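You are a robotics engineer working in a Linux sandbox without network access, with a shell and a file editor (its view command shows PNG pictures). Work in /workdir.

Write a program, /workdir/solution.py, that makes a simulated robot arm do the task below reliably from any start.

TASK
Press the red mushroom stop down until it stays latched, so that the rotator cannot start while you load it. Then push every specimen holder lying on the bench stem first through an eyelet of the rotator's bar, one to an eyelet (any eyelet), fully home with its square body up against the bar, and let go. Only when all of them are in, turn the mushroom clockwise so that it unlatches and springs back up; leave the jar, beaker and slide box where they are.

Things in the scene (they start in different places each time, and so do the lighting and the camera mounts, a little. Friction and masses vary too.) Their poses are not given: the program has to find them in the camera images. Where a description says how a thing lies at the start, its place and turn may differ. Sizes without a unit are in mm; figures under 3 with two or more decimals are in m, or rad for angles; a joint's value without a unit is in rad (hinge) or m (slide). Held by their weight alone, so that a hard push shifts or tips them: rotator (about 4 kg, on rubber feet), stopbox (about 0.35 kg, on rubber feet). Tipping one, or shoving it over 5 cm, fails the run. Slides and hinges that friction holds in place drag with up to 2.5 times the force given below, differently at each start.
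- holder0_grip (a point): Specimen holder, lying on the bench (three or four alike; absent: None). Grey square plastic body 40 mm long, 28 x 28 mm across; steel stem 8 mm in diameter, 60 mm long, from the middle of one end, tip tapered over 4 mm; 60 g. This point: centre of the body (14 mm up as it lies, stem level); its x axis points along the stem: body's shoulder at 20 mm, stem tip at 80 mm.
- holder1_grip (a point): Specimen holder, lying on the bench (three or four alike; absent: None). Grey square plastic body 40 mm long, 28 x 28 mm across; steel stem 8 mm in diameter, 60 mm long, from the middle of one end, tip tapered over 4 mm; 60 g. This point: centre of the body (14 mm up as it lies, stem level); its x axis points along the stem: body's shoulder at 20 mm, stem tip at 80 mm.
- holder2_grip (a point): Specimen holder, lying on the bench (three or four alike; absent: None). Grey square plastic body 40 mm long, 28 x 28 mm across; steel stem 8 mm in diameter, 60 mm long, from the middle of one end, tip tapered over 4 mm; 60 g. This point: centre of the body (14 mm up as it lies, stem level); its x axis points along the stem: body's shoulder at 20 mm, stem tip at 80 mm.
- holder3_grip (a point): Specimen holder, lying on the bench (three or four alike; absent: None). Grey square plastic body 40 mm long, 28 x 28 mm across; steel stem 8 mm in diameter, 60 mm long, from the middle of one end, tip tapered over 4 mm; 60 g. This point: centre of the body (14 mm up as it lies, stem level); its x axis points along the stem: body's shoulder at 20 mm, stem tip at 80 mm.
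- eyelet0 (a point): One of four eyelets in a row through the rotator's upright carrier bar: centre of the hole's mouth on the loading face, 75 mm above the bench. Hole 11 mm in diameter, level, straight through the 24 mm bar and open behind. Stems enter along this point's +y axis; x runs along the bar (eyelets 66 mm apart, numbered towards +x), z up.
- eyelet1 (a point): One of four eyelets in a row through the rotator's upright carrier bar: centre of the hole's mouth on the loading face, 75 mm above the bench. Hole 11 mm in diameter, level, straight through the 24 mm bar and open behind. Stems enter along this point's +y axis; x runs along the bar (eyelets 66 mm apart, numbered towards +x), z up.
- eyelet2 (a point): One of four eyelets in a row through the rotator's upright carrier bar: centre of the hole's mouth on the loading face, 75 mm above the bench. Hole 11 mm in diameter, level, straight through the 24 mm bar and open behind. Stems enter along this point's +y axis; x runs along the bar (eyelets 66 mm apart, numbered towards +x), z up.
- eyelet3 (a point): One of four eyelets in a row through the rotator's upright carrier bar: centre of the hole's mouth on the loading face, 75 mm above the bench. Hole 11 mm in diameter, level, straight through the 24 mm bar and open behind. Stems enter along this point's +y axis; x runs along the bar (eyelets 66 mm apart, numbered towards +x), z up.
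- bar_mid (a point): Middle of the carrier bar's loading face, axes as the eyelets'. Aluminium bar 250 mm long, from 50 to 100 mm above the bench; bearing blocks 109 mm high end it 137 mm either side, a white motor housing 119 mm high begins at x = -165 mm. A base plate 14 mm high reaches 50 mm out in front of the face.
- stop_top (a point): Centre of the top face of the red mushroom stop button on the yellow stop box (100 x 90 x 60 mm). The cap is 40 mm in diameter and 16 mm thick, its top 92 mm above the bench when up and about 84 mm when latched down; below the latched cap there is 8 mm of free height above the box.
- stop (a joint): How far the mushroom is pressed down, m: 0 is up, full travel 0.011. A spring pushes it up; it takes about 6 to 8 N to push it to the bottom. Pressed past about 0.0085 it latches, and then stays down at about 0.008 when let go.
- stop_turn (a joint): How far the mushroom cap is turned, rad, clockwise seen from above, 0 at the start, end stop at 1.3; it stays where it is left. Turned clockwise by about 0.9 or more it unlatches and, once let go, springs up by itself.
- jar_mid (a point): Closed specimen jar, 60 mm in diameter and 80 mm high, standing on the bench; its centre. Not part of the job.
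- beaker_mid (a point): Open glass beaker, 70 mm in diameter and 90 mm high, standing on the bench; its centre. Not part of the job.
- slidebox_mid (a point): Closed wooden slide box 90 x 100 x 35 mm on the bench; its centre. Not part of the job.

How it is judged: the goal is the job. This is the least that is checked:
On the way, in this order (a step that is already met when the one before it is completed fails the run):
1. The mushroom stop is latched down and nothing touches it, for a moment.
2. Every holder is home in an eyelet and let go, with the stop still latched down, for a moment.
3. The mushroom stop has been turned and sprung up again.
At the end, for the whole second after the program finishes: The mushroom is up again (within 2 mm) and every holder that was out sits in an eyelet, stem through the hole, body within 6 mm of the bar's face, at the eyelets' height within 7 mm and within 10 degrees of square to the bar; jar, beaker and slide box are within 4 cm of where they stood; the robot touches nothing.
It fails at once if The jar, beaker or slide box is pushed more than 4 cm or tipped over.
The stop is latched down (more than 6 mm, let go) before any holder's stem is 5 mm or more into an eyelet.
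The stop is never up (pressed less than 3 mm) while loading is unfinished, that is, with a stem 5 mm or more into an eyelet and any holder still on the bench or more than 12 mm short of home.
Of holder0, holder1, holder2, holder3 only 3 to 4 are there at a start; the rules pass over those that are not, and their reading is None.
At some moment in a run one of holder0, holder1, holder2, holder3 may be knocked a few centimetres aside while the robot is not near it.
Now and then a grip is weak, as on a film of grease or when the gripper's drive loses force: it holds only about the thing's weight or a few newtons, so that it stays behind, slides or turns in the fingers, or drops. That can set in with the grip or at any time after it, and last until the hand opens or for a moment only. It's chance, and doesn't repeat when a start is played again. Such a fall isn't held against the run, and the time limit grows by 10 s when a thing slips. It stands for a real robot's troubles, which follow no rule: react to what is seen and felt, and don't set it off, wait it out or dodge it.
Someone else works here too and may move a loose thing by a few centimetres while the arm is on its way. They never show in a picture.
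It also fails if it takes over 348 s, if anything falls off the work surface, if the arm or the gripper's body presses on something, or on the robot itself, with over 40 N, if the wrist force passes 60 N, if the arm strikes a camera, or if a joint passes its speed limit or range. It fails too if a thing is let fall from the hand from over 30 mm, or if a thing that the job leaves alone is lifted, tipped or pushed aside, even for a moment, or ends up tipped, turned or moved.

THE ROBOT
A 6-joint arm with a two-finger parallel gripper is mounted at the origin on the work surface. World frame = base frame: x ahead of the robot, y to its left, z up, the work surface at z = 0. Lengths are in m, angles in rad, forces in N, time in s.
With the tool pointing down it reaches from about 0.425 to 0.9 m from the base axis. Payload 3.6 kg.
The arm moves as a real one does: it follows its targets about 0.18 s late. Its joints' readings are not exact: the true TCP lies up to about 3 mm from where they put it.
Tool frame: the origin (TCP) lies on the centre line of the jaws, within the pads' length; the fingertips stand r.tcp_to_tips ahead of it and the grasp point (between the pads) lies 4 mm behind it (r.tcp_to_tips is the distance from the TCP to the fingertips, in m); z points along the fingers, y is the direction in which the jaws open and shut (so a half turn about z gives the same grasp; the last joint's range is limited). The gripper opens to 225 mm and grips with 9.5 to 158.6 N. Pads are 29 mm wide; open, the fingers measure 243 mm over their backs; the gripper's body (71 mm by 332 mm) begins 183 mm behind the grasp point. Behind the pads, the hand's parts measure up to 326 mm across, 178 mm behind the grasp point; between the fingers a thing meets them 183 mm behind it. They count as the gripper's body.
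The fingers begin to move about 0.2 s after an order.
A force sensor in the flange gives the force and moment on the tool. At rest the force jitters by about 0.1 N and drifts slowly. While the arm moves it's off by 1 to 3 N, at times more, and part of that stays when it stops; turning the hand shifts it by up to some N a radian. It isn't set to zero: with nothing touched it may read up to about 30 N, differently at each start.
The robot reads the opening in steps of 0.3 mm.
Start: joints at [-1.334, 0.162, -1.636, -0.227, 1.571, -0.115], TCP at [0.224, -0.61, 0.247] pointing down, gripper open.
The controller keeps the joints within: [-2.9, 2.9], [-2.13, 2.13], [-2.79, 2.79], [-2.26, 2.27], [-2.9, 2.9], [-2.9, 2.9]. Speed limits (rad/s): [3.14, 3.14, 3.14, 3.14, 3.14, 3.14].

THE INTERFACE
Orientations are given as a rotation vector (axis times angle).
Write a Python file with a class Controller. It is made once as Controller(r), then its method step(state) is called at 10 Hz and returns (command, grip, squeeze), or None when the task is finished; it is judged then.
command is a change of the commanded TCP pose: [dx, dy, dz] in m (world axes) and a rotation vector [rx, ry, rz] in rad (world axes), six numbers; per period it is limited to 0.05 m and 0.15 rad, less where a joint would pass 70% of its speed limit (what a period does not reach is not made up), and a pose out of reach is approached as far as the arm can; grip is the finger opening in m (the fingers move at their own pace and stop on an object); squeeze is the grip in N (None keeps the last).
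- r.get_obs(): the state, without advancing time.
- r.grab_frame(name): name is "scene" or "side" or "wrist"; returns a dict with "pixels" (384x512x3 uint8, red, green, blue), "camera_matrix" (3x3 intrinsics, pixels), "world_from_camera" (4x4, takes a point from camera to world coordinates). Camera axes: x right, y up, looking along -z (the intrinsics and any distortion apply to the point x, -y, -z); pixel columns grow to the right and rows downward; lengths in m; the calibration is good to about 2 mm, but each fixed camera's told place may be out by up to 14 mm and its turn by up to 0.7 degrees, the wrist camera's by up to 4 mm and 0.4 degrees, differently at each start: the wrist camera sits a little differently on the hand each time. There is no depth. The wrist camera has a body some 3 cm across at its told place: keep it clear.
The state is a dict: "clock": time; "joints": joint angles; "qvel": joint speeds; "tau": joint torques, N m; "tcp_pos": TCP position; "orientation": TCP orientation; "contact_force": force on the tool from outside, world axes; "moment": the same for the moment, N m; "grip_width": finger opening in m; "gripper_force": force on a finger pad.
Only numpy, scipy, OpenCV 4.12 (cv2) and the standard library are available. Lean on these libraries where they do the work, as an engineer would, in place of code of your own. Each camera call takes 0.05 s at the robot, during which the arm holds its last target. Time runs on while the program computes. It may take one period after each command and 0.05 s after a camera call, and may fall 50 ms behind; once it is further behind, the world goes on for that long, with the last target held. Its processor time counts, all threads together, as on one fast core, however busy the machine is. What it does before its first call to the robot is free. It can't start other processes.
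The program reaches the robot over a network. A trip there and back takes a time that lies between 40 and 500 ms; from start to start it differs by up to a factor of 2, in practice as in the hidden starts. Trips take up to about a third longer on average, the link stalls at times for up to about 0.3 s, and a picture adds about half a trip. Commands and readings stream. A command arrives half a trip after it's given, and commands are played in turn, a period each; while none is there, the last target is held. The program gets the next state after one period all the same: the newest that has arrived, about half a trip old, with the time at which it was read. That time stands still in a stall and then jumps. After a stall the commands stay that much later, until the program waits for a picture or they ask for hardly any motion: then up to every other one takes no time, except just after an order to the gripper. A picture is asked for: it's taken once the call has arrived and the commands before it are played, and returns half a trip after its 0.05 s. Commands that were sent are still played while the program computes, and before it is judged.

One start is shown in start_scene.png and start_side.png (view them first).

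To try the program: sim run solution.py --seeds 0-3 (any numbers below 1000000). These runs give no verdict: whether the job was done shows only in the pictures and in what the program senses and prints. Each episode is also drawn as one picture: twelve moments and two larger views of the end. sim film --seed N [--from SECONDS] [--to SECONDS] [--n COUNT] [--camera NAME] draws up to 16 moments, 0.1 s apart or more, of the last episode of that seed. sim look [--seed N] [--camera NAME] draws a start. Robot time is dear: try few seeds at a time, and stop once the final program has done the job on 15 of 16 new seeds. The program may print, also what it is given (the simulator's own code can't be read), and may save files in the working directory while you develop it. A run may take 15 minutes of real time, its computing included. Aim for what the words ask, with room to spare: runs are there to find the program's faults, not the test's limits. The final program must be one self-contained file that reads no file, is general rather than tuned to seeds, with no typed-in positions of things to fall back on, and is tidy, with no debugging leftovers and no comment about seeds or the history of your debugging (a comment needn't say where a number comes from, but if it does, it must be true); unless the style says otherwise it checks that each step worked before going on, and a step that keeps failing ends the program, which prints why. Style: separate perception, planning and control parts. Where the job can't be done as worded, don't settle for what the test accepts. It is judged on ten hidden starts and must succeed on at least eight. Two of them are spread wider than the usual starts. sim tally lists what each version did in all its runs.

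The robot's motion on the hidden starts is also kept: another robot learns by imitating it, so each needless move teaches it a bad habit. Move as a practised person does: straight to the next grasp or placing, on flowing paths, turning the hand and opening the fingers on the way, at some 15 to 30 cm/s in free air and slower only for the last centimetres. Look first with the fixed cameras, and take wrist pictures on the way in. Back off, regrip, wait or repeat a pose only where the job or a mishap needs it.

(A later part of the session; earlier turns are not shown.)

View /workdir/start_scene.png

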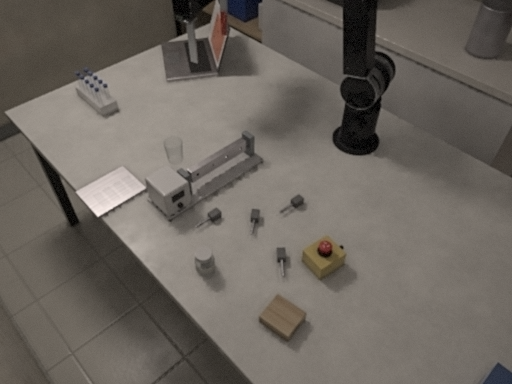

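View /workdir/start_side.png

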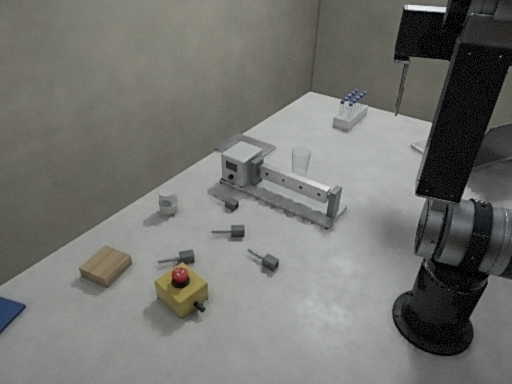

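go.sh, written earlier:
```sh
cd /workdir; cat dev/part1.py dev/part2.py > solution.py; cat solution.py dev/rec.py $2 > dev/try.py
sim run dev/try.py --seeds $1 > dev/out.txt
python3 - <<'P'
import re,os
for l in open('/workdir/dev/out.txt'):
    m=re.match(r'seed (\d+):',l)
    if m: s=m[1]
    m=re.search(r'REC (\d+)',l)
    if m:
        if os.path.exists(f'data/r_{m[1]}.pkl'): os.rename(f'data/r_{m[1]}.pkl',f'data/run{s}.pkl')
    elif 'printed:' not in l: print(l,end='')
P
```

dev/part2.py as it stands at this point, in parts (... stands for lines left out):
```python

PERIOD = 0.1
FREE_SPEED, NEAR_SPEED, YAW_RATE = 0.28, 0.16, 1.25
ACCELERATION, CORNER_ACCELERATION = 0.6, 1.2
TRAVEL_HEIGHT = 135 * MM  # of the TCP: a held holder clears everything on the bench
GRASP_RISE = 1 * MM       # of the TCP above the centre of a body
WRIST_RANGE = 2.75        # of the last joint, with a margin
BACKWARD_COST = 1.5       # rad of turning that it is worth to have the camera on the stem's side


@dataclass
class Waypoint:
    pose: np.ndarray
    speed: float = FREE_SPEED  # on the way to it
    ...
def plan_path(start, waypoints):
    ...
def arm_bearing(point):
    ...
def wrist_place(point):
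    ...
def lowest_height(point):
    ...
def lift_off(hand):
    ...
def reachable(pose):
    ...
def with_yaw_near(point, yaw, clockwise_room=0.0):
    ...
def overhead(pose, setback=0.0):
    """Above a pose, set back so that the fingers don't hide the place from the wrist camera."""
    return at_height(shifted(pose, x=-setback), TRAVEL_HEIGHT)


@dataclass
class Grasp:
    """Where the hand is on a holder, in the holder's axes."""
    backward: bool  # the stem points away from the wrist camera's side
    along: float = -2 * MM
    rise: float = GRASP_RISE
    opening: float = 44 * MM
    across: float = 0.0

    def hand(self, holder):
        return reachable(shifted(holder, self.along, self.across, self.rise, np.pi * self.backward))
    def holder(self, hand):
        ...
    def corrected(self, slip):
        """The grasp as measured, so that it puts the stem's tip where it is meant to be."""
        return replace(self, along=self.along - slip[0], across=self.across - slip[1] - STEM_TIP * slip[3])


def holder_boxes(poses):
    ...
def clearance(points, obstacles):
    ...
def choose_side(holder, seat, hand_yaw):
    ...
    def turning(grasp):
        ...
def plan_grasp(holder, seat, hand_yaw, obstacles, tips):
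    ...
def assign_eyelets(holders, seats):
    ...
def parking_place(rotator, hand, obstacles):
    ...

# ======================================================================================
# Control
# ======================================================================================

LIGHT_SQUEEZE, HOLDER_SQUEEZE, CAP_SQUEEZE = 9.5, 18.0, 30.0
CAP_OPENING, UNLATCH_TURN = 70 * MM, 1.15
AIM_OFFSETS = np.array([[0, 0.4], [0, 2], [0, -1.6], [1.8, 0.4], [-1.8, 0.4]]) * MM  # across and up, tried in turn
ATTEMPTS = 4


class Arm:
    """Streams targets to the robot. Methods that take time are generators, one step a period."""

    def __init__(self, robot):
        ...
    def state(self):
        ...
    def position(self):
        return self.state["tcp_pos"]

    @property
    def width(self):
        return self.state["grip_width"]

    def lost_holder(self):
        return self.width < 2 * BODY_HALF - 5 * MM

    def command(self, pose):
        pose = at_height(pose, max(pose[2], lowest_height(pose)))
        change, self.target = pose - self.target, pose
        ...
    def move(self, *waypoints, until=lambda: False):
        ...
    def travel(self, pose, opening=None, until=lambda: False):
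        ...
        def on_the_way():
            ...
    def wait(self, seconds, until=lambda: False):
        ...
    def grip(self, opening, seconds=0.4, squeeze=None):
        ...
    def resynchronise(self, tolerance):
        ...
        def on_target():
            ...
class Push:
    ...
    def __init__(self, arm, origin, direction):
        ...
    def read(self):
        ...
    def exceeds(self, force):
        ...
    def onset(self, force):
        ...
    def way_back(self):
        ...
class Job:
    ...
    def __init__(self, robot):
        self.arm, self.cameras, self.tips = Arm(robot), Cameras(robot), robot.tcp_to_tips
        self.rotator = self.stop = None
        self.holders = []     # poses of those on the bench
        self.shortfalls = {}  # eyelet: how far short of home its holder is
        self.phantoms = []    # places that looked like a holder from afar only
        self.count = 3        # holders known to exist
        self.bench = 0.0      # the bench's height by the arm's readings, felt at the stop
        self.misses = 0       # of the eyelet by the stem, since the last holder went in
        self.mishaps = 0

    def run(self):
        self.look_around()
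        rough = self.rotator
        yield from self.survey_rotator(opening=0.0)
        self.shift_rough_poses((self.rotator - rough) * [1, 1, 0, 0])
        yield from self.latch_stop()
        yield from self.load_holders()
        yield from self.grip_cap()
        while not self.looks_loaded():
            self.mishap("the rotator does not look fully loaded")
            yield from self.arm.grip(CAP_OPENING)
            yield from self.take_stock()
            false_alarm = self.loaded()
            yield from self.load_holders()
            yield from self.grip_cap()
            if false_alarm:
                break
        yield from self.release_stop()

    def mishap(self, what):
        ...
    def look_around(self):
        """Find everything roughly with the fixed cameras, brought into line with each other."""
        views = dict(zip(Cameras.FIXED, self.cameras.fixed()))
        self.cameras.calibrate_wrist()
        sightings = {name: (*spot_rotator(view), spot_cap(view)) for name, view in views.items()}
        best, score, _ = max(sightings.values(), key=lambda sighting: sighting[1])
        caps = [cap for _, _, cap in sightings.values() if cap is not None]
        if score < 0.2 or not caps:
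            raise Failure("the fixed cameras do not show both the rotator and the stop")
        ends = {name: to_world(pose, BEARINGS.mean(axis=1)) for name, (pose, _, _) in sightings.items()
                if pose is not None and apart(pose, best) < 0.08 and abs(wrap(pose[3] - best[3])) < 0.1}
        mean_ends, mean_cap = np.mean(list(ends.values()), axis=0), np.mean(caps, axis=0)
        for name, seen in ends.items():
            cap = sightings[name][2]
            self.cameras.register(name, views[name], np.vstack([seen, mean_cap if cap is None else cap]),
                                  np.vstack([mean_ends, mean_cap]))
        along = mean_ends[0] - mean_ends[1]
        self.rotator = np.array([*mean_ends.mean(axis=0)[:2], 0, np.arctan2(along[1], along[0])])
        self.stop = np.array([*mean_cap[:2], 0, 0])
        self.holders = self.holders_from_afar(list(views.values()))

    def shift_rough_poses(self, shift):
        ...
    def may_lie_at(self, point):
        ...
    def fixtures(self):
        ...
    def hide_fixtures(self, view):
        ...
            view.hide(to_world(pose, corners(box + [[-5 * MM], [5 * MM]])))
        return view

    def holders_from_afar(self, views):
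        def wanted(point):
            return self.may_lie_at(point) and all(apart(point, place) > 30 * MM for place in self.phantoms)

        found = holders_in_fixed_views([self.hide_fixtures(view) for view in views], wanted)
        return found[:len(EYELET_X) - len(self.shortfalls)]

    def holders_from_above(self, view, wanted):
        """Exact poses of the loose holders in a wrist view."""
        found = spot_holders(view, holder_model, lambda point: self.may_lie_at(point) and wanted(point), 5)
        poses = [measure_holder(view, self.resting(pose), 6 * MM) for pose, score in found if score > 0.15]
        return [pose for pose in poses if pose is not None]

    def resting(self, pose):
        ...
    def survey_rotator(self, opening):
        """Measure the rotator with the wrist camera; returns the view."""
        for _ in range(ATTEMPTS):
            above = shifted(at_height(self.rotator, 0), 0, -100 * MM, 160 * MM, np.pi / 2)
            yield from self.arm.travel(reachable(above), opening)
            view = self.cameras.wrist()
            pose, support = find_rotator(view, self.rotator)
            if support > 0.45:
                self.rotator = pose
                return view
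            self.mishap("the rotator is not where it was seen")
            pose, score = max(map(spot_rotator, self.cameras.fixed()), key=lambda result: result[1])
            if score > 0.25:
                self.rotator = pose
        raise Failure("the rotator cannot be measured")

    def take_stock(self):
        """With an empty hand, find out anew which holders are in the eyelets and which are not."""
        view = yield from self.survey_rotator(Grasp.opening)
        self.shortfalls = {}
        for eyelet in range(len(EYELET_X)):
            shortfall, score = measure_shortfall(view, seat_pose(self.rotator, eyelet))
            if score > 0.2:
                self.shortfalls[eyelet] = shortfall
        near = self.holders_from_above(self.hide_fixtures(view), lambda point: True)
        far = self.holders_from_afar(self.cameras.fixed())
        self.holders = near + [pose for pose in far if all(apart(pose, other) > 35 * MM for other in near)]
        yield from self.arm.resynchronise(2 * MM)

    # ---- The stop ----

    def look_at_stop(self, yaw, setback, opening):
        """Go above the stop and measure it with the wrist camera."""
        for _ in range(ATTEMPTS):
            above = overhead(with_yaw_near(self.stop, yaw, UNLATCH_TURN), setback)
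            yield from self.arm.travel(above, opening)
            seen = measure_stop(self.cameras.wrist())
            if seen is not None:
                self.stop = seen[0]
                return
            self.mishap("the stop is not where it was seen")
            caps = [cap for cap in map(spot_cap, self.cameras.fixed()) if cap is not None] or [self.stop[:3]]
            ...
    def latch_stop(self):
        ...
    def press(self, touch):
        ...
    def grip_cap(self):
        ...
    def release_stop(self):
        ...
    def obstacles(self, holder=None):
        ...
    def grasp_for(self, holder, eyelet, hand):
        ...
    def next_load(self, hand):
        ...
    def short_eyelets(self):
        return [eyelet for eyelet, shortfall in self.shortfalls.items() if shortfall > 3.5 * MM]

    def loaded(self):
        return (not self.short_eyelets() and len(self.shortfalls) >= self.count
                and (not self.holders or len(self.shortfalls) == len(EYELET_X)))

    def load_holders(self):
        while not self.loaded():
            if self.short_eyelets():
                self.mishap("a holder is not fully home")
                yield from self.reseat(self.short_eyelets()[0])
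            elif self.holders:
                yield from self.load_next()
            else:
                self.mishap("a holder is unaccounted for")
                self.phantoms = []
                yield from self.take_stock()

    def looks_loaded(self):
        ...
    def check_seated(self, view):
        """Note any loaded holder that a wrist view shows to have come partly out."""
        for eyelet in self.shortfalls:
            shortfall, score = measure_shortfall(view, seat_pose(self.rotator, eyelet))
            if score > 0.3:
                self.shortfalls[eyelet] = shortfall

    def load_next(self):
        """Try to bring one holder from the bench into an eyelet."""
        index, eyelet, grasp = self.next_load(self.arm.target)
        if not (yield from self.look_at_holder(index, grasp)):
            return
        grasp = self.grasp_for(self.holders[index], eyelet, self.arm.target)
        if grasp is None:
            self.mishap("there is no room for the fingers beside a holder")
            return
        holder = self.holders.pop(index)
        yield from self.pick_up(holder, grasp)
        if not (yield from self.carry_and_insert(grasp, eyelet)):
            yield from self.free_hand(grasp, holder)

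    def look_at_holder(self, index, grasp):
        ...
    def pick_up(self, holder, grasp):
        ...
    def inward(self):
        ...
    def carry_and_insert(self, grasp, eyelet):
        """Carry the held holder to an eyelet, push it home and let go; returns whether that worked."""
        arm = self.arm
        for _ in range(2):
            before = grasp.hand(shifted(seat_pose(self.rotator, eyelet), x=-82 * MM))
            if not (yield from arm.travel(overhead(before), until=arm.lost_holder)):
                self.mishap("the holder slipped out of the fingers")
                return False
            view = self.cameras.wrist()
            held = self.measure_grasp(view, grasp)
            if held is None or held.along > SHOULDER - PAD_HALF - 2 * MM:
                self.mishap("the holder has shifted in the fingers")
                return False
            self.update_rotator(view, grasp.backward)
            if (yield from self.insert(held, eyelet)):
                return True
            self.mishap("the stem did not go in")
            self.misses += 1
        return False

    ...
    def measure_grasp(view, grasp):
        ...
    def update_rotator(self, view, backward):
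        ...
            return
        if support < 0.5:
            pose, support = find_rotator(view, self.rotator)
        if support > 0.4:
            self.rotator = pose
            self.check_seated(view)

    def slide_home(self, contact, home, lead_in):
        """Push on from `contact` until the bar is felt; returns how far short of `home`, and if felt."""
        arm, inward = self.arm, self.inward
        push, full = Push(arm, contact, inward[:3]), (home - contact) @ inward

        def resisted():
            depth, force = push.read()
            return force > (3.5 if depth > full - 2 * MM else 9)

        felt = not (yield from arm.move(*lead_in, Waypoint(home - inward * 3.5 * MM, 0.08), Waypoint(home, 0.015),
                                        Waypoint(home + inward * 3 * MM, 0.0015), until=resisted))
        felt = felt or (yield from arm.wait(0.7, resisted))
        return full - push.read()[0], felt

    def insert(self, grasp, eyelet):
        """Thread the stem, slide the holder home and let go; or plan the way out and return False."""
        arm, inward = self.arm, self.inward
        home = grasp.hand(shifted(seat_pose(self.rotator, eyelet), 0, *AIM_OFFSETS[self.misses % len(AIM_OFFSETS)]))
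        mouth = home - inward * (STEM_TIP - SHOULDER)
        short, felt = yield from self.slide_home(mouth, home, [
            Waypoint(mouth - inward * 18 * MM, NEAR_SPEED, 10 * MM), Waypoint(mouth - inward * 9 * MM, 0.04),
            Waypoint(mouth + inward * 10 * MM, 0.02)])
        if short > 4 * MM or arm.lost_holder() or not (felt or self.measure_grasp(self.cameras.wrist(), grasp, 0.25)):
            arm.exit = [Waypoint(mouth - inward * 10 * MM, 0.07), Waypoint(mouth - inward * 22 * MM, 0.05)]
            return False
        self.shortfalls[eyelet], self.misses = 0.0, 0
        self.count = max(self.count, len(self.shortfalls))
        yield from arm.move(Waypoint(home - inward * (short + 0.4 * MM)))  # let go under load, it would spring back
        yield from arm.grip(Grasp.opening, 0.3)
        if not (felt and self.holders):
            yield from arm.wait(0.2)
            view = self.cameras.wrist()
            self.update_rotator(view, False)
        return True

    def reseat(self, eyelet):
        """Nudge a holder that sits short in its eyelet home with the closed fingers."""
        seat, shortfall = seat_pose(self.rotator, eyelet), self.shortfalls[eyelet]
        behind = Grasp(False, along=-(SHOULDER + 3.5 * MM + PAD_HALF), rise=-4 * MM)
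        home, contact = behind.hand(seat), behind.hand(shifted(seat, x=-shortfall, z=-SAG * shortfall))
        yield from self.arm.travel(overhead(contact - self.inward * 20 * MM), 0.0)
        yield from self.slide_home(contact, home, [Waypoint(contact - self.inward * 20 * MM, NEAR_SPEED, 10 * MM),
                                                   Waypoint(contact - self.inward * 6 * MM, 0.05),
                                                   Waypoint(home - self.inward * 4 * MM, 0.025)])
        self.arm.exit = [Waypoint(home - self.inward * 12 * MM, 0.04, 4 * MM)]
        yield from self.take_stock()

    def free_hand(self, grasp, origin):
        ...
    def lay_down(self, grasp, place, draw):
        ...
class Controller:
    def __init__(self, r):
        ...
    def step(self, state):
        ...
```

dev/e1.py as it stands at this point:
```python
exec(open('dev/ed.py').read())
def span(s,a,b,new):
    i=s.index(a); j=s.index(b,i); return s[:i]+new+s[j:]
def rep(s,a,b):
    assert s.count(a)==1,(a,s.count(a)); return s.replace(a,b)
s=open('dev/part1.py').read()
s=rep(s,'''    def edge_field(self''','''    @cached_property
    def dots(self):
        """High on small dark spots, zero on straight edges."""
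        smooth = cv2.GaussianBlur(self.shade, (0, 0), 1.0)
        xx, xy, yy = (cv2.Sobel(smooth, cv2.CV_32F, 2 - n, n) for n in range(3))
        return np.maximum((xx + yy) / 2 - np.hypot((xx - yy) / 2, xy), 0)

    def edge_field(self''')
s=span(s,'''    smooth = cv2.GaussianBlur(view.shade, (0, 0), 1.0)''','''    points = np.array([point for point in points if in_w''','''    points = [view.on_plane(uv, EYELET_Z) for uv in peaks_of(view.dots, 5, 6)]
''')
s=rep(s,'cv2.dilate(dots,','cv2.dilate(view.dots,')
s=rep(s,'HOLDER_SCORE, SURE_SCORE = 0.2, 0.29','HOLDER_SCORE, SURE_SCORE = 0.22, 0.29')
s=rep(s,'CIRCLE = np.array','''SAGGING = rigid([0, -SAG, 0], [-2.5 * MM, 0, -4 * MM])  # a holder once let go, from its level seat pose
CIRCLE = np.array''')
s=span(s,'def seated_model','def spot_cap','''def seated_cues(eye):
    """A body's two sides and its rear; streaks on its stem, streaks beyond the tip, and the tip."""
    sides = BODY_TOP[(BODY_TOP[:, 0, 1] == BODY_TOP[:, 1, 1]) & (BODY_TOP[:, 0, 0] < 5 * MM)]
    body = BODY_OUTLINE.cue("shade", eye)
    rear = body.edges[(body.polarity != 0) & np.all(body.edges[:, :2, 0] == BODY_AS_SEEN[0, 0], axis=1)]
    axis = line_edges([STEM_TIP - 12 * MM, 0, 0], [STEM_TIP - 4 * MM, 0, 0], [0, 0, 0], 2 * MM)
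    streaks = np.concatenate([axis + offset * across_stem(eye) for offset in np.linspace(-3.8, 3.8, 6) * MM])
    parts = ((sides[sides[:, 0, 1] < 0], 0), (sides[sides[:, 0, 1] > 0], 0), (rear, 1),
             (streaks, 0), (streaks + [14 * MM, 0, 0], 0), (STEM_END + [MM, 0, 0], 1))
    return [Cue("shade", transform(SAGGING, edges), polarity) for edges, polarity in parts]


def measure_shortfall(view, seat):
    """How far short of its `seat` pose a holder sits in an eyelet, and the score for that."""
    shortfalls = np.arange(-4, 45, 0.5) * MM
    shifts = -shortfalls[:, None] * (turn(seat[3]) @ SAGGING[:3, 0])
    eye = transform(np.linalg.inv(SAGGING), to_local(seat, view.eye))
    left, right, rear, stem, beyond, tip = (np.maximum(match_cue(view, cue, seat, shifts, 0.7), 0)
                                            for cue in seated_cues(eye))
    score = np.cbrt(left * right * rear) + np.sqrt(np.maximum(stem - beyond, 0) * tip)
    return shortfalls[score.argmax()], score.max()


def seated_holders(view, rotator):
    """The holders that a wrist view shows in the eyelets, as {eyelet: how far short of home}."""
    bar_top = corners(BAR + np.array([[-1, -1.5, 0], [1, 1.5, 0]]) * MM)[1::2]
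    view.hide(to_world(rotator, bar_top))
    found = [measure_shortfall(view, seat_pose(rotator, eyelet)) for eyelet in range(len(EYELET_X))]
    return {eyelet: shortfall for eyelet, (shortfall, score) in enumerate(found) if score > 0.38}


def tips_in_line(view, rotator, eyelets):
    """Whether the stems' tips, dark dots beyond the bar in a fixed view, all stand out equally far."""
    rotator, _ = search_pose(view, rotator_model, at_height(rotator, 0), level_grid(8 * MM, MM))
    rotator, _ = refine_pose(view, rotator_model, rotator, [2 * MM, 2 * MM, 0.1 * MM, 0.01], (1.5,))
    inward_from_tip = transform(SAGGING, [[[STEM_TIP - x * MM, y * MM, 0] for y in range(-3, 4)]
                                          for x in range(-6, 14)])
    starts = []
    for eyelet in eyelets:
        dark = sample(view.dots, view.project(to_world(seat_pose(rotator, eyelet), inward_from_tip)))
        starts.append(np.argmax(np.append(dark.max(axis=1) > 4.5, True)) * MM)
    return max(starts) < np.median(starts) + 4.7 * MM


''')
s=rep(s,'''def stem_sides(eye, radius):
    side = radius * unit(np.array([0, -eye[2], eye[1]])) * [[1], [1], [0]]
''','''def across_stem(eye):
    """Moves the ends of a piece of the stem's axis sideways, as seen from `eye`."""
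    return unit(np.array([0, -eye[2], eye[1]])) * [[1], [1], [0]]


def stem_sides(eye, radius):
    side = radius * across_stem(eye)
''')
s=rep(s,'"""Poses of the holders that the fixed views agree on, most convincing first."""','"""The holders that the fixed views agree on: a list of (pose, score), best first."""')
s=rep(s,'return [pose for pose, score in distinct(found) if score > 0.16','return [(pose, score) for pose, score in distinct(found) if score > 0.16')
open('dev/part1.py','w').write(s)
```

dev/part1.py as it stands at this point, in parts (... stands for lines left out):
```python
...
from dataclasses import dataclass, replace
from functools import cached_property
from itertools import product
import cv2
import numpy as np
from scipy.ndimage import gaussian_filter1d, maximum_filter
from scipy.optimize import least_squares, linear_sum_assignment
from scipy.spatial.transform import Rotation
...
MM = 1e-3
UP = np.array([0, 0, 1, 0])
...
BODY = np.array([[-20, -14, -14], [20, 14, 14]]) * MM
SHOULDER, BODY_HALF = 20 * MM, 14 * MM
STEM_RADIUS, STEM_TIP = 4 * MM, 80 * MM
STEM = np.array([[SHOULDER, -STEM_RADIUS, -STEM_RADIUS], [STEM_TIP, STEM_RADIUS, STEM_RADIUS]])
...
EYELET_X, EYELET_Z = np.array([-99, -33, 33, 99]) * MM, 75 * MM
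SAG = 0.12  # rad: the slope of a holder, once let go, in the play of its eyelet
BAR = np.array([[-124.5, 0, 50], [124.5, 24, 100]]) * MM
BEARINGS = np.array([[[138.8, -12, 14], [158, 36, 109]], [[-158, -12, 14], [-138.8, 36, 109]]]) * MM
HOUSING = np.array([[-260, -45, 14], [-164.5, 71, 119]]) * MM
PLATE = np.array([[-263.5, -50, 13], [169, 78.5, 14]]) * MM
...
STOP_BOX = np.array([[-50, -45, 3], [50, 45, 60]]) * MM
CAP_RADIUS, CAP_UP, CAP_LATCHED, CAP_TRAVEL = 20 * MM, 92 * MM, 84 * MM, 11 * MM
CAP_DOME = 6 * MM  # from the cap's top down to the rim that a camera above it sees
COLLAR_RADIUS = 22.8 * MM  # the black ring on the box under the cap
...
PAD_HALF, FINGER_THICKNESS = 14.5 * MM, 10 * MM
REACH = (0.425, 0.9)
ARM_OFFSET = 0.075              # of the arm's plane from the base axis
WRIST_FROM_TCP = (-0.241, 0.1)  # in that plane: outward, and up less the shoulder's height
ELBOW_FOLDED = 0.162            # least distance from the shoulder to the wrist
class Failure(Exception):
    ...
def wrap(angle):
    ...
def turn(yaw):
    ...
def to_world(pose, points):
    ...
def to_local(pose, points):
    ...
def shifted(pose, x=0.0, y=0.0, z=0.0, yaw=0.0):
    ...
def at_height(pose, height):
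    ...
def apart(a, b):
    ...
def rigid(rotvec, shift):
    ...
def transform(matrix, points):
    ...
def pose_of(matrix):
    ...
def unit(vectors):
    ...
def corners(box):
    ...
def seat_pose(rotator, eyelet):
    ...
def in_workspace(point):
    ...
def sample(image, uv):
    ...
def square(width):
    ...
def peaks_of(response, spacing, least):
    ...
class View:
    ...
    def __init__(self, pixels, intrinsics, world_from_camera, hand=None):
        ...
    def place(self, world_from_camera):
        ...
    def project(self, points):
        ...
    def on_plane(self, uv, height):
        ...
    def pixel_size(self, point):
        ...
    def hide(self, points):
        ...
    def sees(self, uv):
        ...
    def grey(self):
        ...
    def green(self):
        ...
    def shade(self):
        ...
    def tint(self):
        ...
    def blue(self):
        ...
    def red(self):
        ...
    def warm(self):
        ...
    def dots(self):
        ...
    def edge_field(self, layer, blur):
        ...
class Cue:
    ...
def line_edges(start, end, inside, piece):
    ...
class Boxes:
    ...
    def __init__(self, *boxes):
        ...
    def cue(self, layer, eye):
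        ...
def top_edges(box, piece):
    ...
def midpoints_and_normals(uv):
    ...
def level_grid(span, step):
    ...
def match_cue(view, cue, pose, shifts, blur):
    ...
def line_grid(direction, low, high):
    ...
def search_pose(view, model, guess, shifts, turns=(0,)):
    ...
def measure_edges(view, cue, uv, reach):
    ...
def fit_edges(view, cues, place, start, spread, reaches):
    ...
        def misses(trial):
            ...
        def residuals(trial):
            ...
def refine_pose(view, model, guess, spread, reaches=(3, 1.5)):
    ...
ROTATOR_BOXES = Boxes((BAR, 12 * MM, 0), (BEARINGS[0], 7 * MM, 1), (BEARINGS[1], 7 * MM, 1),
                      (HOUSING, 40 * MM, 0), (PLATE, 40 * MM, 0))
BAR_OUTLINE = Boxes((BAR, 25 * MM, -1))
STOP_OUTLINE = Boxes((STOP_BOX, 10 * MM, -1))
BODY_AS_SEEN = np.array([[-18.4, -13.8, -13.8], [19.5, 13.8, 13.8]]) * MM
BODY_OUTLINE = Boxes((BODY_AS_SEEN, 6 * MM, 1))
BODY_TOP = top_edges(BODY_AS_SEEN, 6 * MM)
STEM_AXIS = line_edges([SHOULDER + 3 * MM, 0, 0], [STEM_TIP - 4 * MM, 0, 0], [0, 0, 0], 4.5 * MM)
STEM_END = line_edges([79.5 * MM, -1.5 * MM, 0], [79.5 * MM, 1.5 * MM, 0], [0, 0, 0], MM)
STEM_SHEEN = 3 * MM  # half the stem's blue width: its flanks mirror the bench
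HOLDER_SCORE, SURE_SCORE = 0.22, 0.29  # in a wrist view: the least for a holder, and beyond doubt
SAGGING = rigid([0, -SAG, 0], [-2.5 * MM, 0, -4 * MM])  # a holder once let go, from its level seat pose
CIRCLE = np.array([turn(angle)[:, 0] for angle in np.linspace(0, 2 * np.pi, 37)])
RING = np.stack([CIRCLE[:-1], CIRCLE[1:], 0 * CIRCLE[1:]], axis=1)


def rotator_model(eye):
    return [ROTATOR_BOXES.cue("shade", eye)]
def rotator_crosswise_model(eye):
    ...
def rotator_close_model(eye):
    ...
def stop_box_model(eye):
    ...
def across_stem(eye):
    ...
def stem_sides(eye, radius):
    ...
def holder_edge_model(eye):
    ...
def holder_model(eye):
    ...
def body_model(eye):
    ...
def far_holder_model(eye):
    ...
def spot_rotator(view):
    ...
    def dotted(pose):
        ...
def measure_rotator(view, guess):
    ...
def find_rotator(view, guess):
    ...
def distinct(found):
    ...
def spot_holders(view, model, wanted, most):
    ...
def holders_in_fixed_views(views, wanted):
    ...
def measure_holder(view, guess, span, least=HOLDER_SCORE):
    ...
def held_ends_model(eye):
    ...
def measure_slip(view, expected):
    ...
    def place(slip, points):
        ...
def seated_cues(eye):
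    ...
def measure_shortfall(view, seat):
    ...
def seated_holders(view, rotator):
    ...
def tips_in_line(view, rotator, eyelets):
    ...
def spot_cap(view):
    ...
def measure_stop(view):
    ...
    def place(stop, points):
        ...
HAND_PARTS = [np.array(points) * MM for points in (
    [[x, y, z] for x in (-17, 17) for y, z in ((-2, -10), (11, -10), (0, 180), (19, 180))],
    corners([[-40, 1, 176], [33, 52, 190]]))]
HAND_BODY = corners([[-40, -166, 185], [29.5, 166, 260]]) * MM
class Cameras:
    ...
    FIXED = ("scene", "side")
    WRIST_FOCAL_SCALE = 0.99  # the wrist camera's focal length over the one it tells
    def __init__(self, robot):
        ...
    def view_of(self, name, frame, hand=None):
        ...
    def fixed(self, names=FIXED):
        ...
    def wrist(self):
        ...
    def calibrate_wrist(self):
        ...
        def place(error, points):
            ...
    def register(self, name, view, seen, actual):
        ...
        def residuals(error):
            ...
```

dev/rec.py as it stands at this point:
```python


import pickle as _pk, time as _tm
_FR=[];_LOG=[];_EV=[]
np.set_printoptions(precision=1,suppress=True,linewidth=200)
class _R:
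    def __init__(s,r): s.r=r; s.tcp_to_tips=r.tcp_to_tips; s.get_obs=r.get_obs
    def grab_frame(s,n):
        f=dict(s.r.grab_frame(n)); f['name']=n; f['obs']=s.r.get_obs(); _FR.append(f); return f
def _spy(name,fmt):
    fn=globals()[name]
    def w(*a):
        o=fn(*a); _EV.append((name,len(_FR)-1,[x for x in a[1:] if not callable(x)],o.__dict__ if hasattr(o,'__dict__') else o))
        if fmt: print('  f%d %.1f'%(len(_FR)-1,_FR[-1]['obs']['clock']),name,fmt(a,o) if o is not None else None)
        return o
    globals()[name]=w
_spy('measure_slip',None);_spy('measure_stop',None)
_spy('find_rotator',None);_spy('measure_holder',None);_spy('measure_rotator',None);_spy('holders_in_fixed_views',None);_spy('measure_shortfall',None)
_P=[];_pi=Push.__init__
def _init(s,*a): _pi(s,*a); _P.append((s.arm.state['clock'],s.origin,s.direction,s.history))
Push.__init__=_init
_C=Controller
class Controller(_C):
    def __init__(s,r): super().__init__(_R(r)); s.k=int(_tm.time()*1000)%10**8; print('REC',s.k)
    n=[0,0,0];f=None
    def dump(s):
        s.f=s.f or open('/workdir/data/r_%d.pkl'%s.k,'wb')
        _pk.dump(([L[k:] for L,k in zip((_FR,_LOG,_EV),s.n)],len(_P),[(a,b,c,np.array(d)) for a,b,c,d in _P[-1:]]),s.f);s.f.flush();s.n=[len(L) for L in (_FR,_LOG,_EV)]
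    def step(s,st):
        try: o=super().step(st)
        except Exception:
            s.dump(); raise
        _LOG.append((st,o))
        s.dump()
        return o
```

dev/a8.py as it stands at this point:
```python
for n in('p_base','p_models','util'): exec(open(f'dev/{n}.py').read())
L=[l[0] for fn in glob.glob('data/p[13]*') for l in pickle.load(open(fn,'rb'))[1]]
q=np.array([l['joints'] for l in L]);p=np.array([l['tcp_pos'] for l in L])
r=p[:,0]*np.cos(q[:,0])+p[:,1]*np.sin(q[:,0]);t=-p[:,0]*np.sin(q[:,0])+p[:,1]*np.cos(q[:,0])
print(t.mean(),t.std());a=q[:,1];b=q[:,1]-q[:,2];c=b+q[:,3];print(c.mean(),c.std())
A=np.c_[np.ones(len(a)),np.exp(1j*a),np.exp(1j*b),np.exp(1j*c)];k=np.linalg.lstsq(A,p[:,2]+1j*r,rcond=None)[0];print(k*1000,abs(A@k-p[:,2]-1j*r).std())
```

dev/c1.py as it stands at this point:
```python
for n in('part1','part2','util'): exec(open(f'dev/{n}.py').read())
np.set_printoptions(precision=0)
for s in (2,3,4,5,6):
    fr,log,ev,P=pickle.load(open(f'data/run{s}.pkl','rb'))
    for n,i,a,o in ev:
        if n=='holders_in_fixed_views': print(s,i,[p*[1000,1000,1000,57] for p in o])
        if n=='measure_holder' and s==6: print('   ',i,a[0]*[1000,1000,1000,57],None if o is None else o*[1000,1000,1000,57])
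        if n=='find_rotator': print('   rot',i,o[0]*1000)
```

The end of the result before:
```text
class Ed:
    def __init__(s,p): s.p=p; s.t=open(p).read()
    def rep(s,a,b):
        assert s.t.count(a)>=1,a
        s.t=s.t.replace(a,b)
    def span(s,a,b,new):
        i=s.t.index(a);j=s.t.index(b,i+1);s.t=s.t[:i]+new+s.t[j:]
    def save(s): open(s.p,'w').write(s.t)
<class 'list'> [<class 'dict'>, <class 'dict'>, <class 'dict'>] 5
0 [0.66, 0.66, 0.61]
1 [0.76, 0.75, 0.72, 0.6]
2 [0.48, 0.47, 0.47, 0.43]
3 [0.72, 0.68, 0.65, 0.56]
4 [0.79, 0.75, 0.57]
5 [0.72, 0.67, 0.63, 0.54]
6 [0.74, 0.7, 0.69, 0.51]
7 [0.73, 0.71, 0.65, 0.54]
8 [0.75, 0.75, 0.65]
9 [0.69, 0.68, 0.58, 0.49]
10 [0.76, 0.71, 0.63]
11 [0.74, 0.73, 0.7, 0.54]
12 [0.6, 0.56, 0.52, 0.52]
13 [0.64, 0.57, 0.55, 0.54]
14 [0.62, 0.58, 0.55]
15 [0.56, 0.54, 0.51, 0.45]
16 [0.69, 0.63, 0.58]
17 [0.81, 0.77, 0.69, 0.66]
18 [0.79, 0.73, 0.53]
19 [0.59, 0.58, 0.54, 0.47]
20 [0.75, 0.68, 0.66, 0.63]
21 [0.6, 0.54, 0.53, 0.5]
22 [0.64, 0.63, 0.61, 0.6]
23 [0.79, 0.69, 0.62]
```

```bash
cd /workdir && cat > dev/e2.py <<'E'
exec(open('dev/ed.py').read())
e=Ed('dev/part2.py')
e.rep('''    across: float = 0.0

''','''    across: float = 0.0
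    droop: float = 0.0  # of the stem, rad

''')
e.rep('''        return replace(self, along=self.along - slip[0], across=self.across - slip[1] - STEM_TIP * slip[3])
''','''        return replace(self, along=self.along - slip[0], across=self.across - slip[1] - STEM_TIP * slip[3],
                       droop=max(0.0, slip[4] - DROOP_NOISE))
''')
e.rep('''BACKWARD_COST = 1.5 ''','''DROOP_NOISE = 0.018       # rad by which a level stem can seem to droop
BACKWARD_COST = 1.5 ''')
e.rep('''        self.misses = 0       # of''','''        self.doubt = False    # whether a loaded holder seems to have left its eyelet
        self.misses = 0       # of''')
e.rep('''        self.holders = self.holders_from_afar(list(views.values()))
''','''        self.holders = self.holders_from_afar(list(views.values()))
''')
e.rep('''        found = holders_in_fixed_views([self.hide_fixtures(view) for view in views], wanted)
        return found[:len(EYELET_X) - len(self.shortfalls)]
''','''        found = holders_in_fixed_views([self.hide_fixtures(view) for view in views], wanted)
        found = found[:len(EYELET_X) - len(self.shortfalls)]
        self.count = max(self.count, sum(score > CERTAIN_FROM_AFAR for _, score in found))
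        return [pose for pose, _ in found]
''')
e.span('''        self.shortfalls = {}
        for eyelet''','''        near = self''','''        self.shortfalls, self.doubt = seated_holders(view, self.rotator), False
''')
e.rep('''        yield from self.arm.resynchronise(2 * MM)

''','''        yield from self.arm.resynchronise(2 * MM)

    def search_bench(self):
        """Look for a lost holder from several places before the rotator, until one is found."""
        for x, y in np.array([[0, -220], [-150, -220], [-150, -420], [50, -420]]) * MM:
            above = shifted(at_height(self.rotator, 0), x, y, 200 * MM, np.pi / 2)
            yield from self.arm.travel(reachable(above), Grasp.opening)
            self.holders = (self.holders_from_above(self.hide_fixtures(self.cameras.wrist()), lambda point: True)
                            or self.holders_from_afar(self.cameras.fixed()))
            yield from self.arm.resynchronise(3 * MM)
            if self.holders:
                return
        raise Failure("a holder is nowhere to be seen")

''')
e.rep('shortfall > 3.5 * MM]','shortfall > 2.8 * MM]')
e.span('''        return (not self.short_eyelets()''','''    def load_next''','''        return (not self.doubt and not self.short_eyelets() and len(self.shortfalls) >= self.count
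                and (not self.holders or len(self.shortfalls) == len(EYELET_X)))

    def load_holders(self):
        while not self.loaded():
            if self.short_eyelets():
                self.mishap("a holder is not fully home")
                yield from self.reseat(self.short_eyelets()[0])
            elif self.holders and not self.doubt:
                yield from self.load_next()
            else:
                self.mishap("a holder is unaccounted for")
                self.phantoms = []
                yield from self.take_stock()
                if not self.holders and len(self.shortfalls) < self.count:
                    yield from self.search_bench()

    def looks_loaded(self):
        """Whether the fixed cameras show the holders in line in their eyelets, and none left over."""
        scene, = self.cameras.fixed(["scene"])
        return tips_in_line(scene, self.rotator, self.shortfalls) and (
            len(self.shortfalls) == len(EYELET_X)
            or not self.holders_from_afar([scene] + self.cameras.fixed(["side"])))

    def check_seated(self, view):
        """Note any loaded holder that a wrist view shows to have come out, partly or wholly."""
        seen = seated_holders(view, self.rotator)
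        around_tip = [STEM_TIP, 0, 0] + CIRCLE * 18 * MM
        for eyelet in self.shortfalls:
            if eyelet in seen:
                self.shortfalls[eyelet] = seen[eyelet]
            elif view.sees(view.project(to_world(seat_pose(self.rotator, eyelet), around_tip))).all():
                self.doubt = True

''')
e.span('''            held = self.measure_grasp(view, grasp)''','''    def slide_home''','''            held = self.measure_grasp(view, grasp, SAG - 0.02)
            if held is None or held.along > SHOULDER - PAD_HALF - 2 * MM:
                self.mishap("the holder has shifted in the fingers")
                return False
            if not grasp.backward:  # the other way round, the hand hides most of the rotator
                self.update_rotator(view)
                self.check_seated(view)
            if (yield from self.insert(held, eyelet)):
                return True
            self.mishap("the stem did not go in")
            self.misses += 1
            if self.misses == len(AIM_OFFSETS):
                raise Failure("no stem will go into the eyelet")
        return False

    @staticmethod
    def measure_grasp(view, grasp, most_tilt):
        """The grasp as the wrist camera sees it, or None if the holder is not level in the fingers."""
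        slip, support = measure_slip(view, grasp.holder(view.hand))
        return grasp.corrected(slip) if support > 0.5 and abs(slip[4]) < most_tilt else None

    def update_rotator(self, view):
        pose, support = measure_rotator(view, self.rotator)
        if support < 0.5:
            pose, support = find_rotator(view, self.rotator)
        if support > 0.4:
            self.rotator = pose

    def thread(self, mouth):
        """Feel the stem's tip into an eyelet; returns whether it went in.

        The path slows to a crawl just inside, so that a blocked stem hardly shoves the rotator.
        """
        inward = self.inward
        push = Push(self.arm, mouth, inward[:3])

        def decided():
            depth, force = push.read()
            return depth > 2.8 * MM or force > 6

        if (yield from self.arm.move(
                Waypoint(mouth - inward * 18 * MM, NEAR_SPEED, 10 * MM), Waypoint(mouth - inward * 7 * MM, 0.04),
                Waypoint(mouth + inward * 4 * MM, 0.02), Waypoint(mouth + inward * 7 * MM, 0.002), until=decided)):
            yield from self.arm.wait(1.0, decided)
        return decided() and not push.exceeds(6)

''')
e.rep('''    def slide_home(self, contact, home, lead_in):
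        """Push on from `contact` until''','''    def slide_home(self, contact, home, speed, lead_in=()):
        """Push on from `contact` until''')
e.rep('Waypoint(home - inward * 3.5 * MM, 0.08), Waypoint(home, 0.015),\n','Waypoint(home - inward * 3.5 * MM, speed), Waypoint(home, 0.012),\n')
e.span('''        home = grasp.hand(shifted(seat_pose(self.rotator, eyelet), 0, *AIM''','''        self.shortfalls[eyelet], self.misses''','''        level = grasp.hand(shifted(seat_pose(self.rotator, eyelet), 0, *AIM_OFFSETS[self.misses]))
        home = level + UP * grasp.droop * (SHOULDER + BAR[1, 1] / 2)
        mouth = level + UP * grasp.droop * STEM_TIP - inward * (STEM_TIP - SHOULDER)
        short, felt = np.inf, False
        if (yield from self.thread(mouth)):
            short, felt = yield from self.slide_home(mouth, home, 0.08 if grasp.droop < 0.02 else 0.03)
        if short > 4 * MM or arm.lost_holder() or not (
                felt or self.measure_grasp(self.cameras.wrist(), grasp, 2 * SAG)):
            arm.exit = [Waypoint(mouth - inward * 10 * MM, 0.07), Waypoint(mouth - inward * 22 * MM, 0.05)]
            return False
''')
e.rep('''            view = self.cameras.wrist()
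            self.update_rotator(view, False)
''','''            view = self.cameras.wrist()
            if not grasp.backward:
                self.update_rotator(view)
            self.check_seated(view)
''')
e.span('''        yield from self.arm.travel(overhead(contact''','''        yield from self.take_stock()''','''        arm, inward = self.arm, self.inward
        yield from arm.travel(overhead(contact - inward * 20 * MM), 0.0)
        yield from arm.resynchronise(4 * MM)
        yield from arm.wait(1.5, arm.lost_holder)
        yield from self.slide_home(contact, home, 0.025, [Waypoint(contact - inward * 20 * MM, NEAR_SPEED, 10 * MM),
                                                          Waypoint(contact - inward * 6 * MM, 0.05)])
        arm.exit = [Waypoint(home - inward * 12 * MM, 0.04, 4 * MM)]
''')
e.rep('lost_holder','fingers_empty')
e.rep('[[0, 0.4], [0, 2], [0, -1.6], [1.8, 0.4], [-1.8, 0.4]]) * MM  # across and up, tried in turn','[[0, 0.4], [0, 2], [0, 0], [0, -2], [2, 0.4], [-2, 0.4]]) * MM  # across and up, in turn')
e.save()
e=Ed('dev/part1.py')
e.rep('SAGGING = rigid','CERTAIN_FROM_AFAR = 0.4               # the score beyond doubt in two fixed views together\nSAGGING = rigid')
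e.save()
e=Ed('dev/rec.py')
e.rep("_spy('measure_shortfall',None)","_spy('measure_shortfall',None);_spy('tips_in_line',None)")
e.save()
E
python3 dev/e2.py; cat > dev/c5.py <<'E'
for n in('part1','part2','util'): exec(open(f'dev/{n}.py').read())
for s in map(int,sys.argv[1:]):
    fr,log,ev,P=pickle.load(open(f'data/run{s}.pkl','rb'));c,W=cams(fr)
    R={}
    for n,i,a,o in ev:
        if n in('find_rotator',): R[i]=o
    for i,(rot,sup) in R.items(): print(s,i,{k:round(v*1000,1) for k,v in seated_holders(W(fr[i]),rot).items()})
E
python3 dev/c5.py 2 4 6 | sed 's/np.float64//g'; bash dev/go.sh 1,2,4,6
```

```text
2 3 {}
2 10 {2: (0.0)}
2 21 {0: (4.5), 1: (0.0), 2: (-0.5), 3: (0.0)}
2 24 {0: (0.0), 1: (-0.5), 2: (-0.5), 3: (-0.5)}
4 3 {}
4 11 {1: (0.5), 3: (-0.5)}
4 13 {1: (0.0), 2: (0.0), 3: (-0.5)}
4 21 {1: (0.0), 2: (0.0), 3: (-0.5)}
6 3 {}
6 8 {}
6 9 {}
6 21 {0: (0.0), 1: (0.0), 2: (0.0)}
seed 1: ran (71.7 s, 0.68 s of it while the program computed)
  peaks (forces smoothed over 0.04 s; joint_speed as a share of its limit): {'wrist_N': 14.0, 'joint_speed': 0.57}; upsets: ['holder2 knocked at 36.0 s']
    16.5 s: the holder has shifted in the fingers
seed 2: ran (70.57 s, 0.72 s of it while the program computed)
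  peaks (forces smoothed over 0.04 s; joint_speed as a share of its limit): {'wrist_N': 17.96, 'joint_speed': 0.35}; upsets: ['stopbox was moved 19 mm at 6.5 s', 'holder3 knocked at 47.9 s']
    56.1 s: a holder is not fully home
seed 4: ran (58.82 s, 0.92 s of it while the program computed)
  peaks (forces smoothed over 0.04 s; joint_speed as a share of its limit): {'wrist_N': 13.73, 'joint_speed': 0.43}
seed 6: ran (75.58 s, 1.26 s of it while the program computed)
  peaks (forces smoothed over 0.04 s; joint_speed as a share of its limit): {'wrist_N': 15.2, 'joint_speed': 0.48}; upsets: ['holder0 knocked at 17.8 s']
    55.5 s: a holder is unaccounted for
    62.3 s: the rotator does not look fully loaded
seed 1 drawn, picture: /workdir/pics/film_46_1.png
seed 2 drawn, picture: /workdir/pics/film_46_2.png
seed 4 drawn, picture: /workdir/pics/film_46_4.png
seed 6 drawn, picture: /workdir/pics/film_46_6.png
4 run
```

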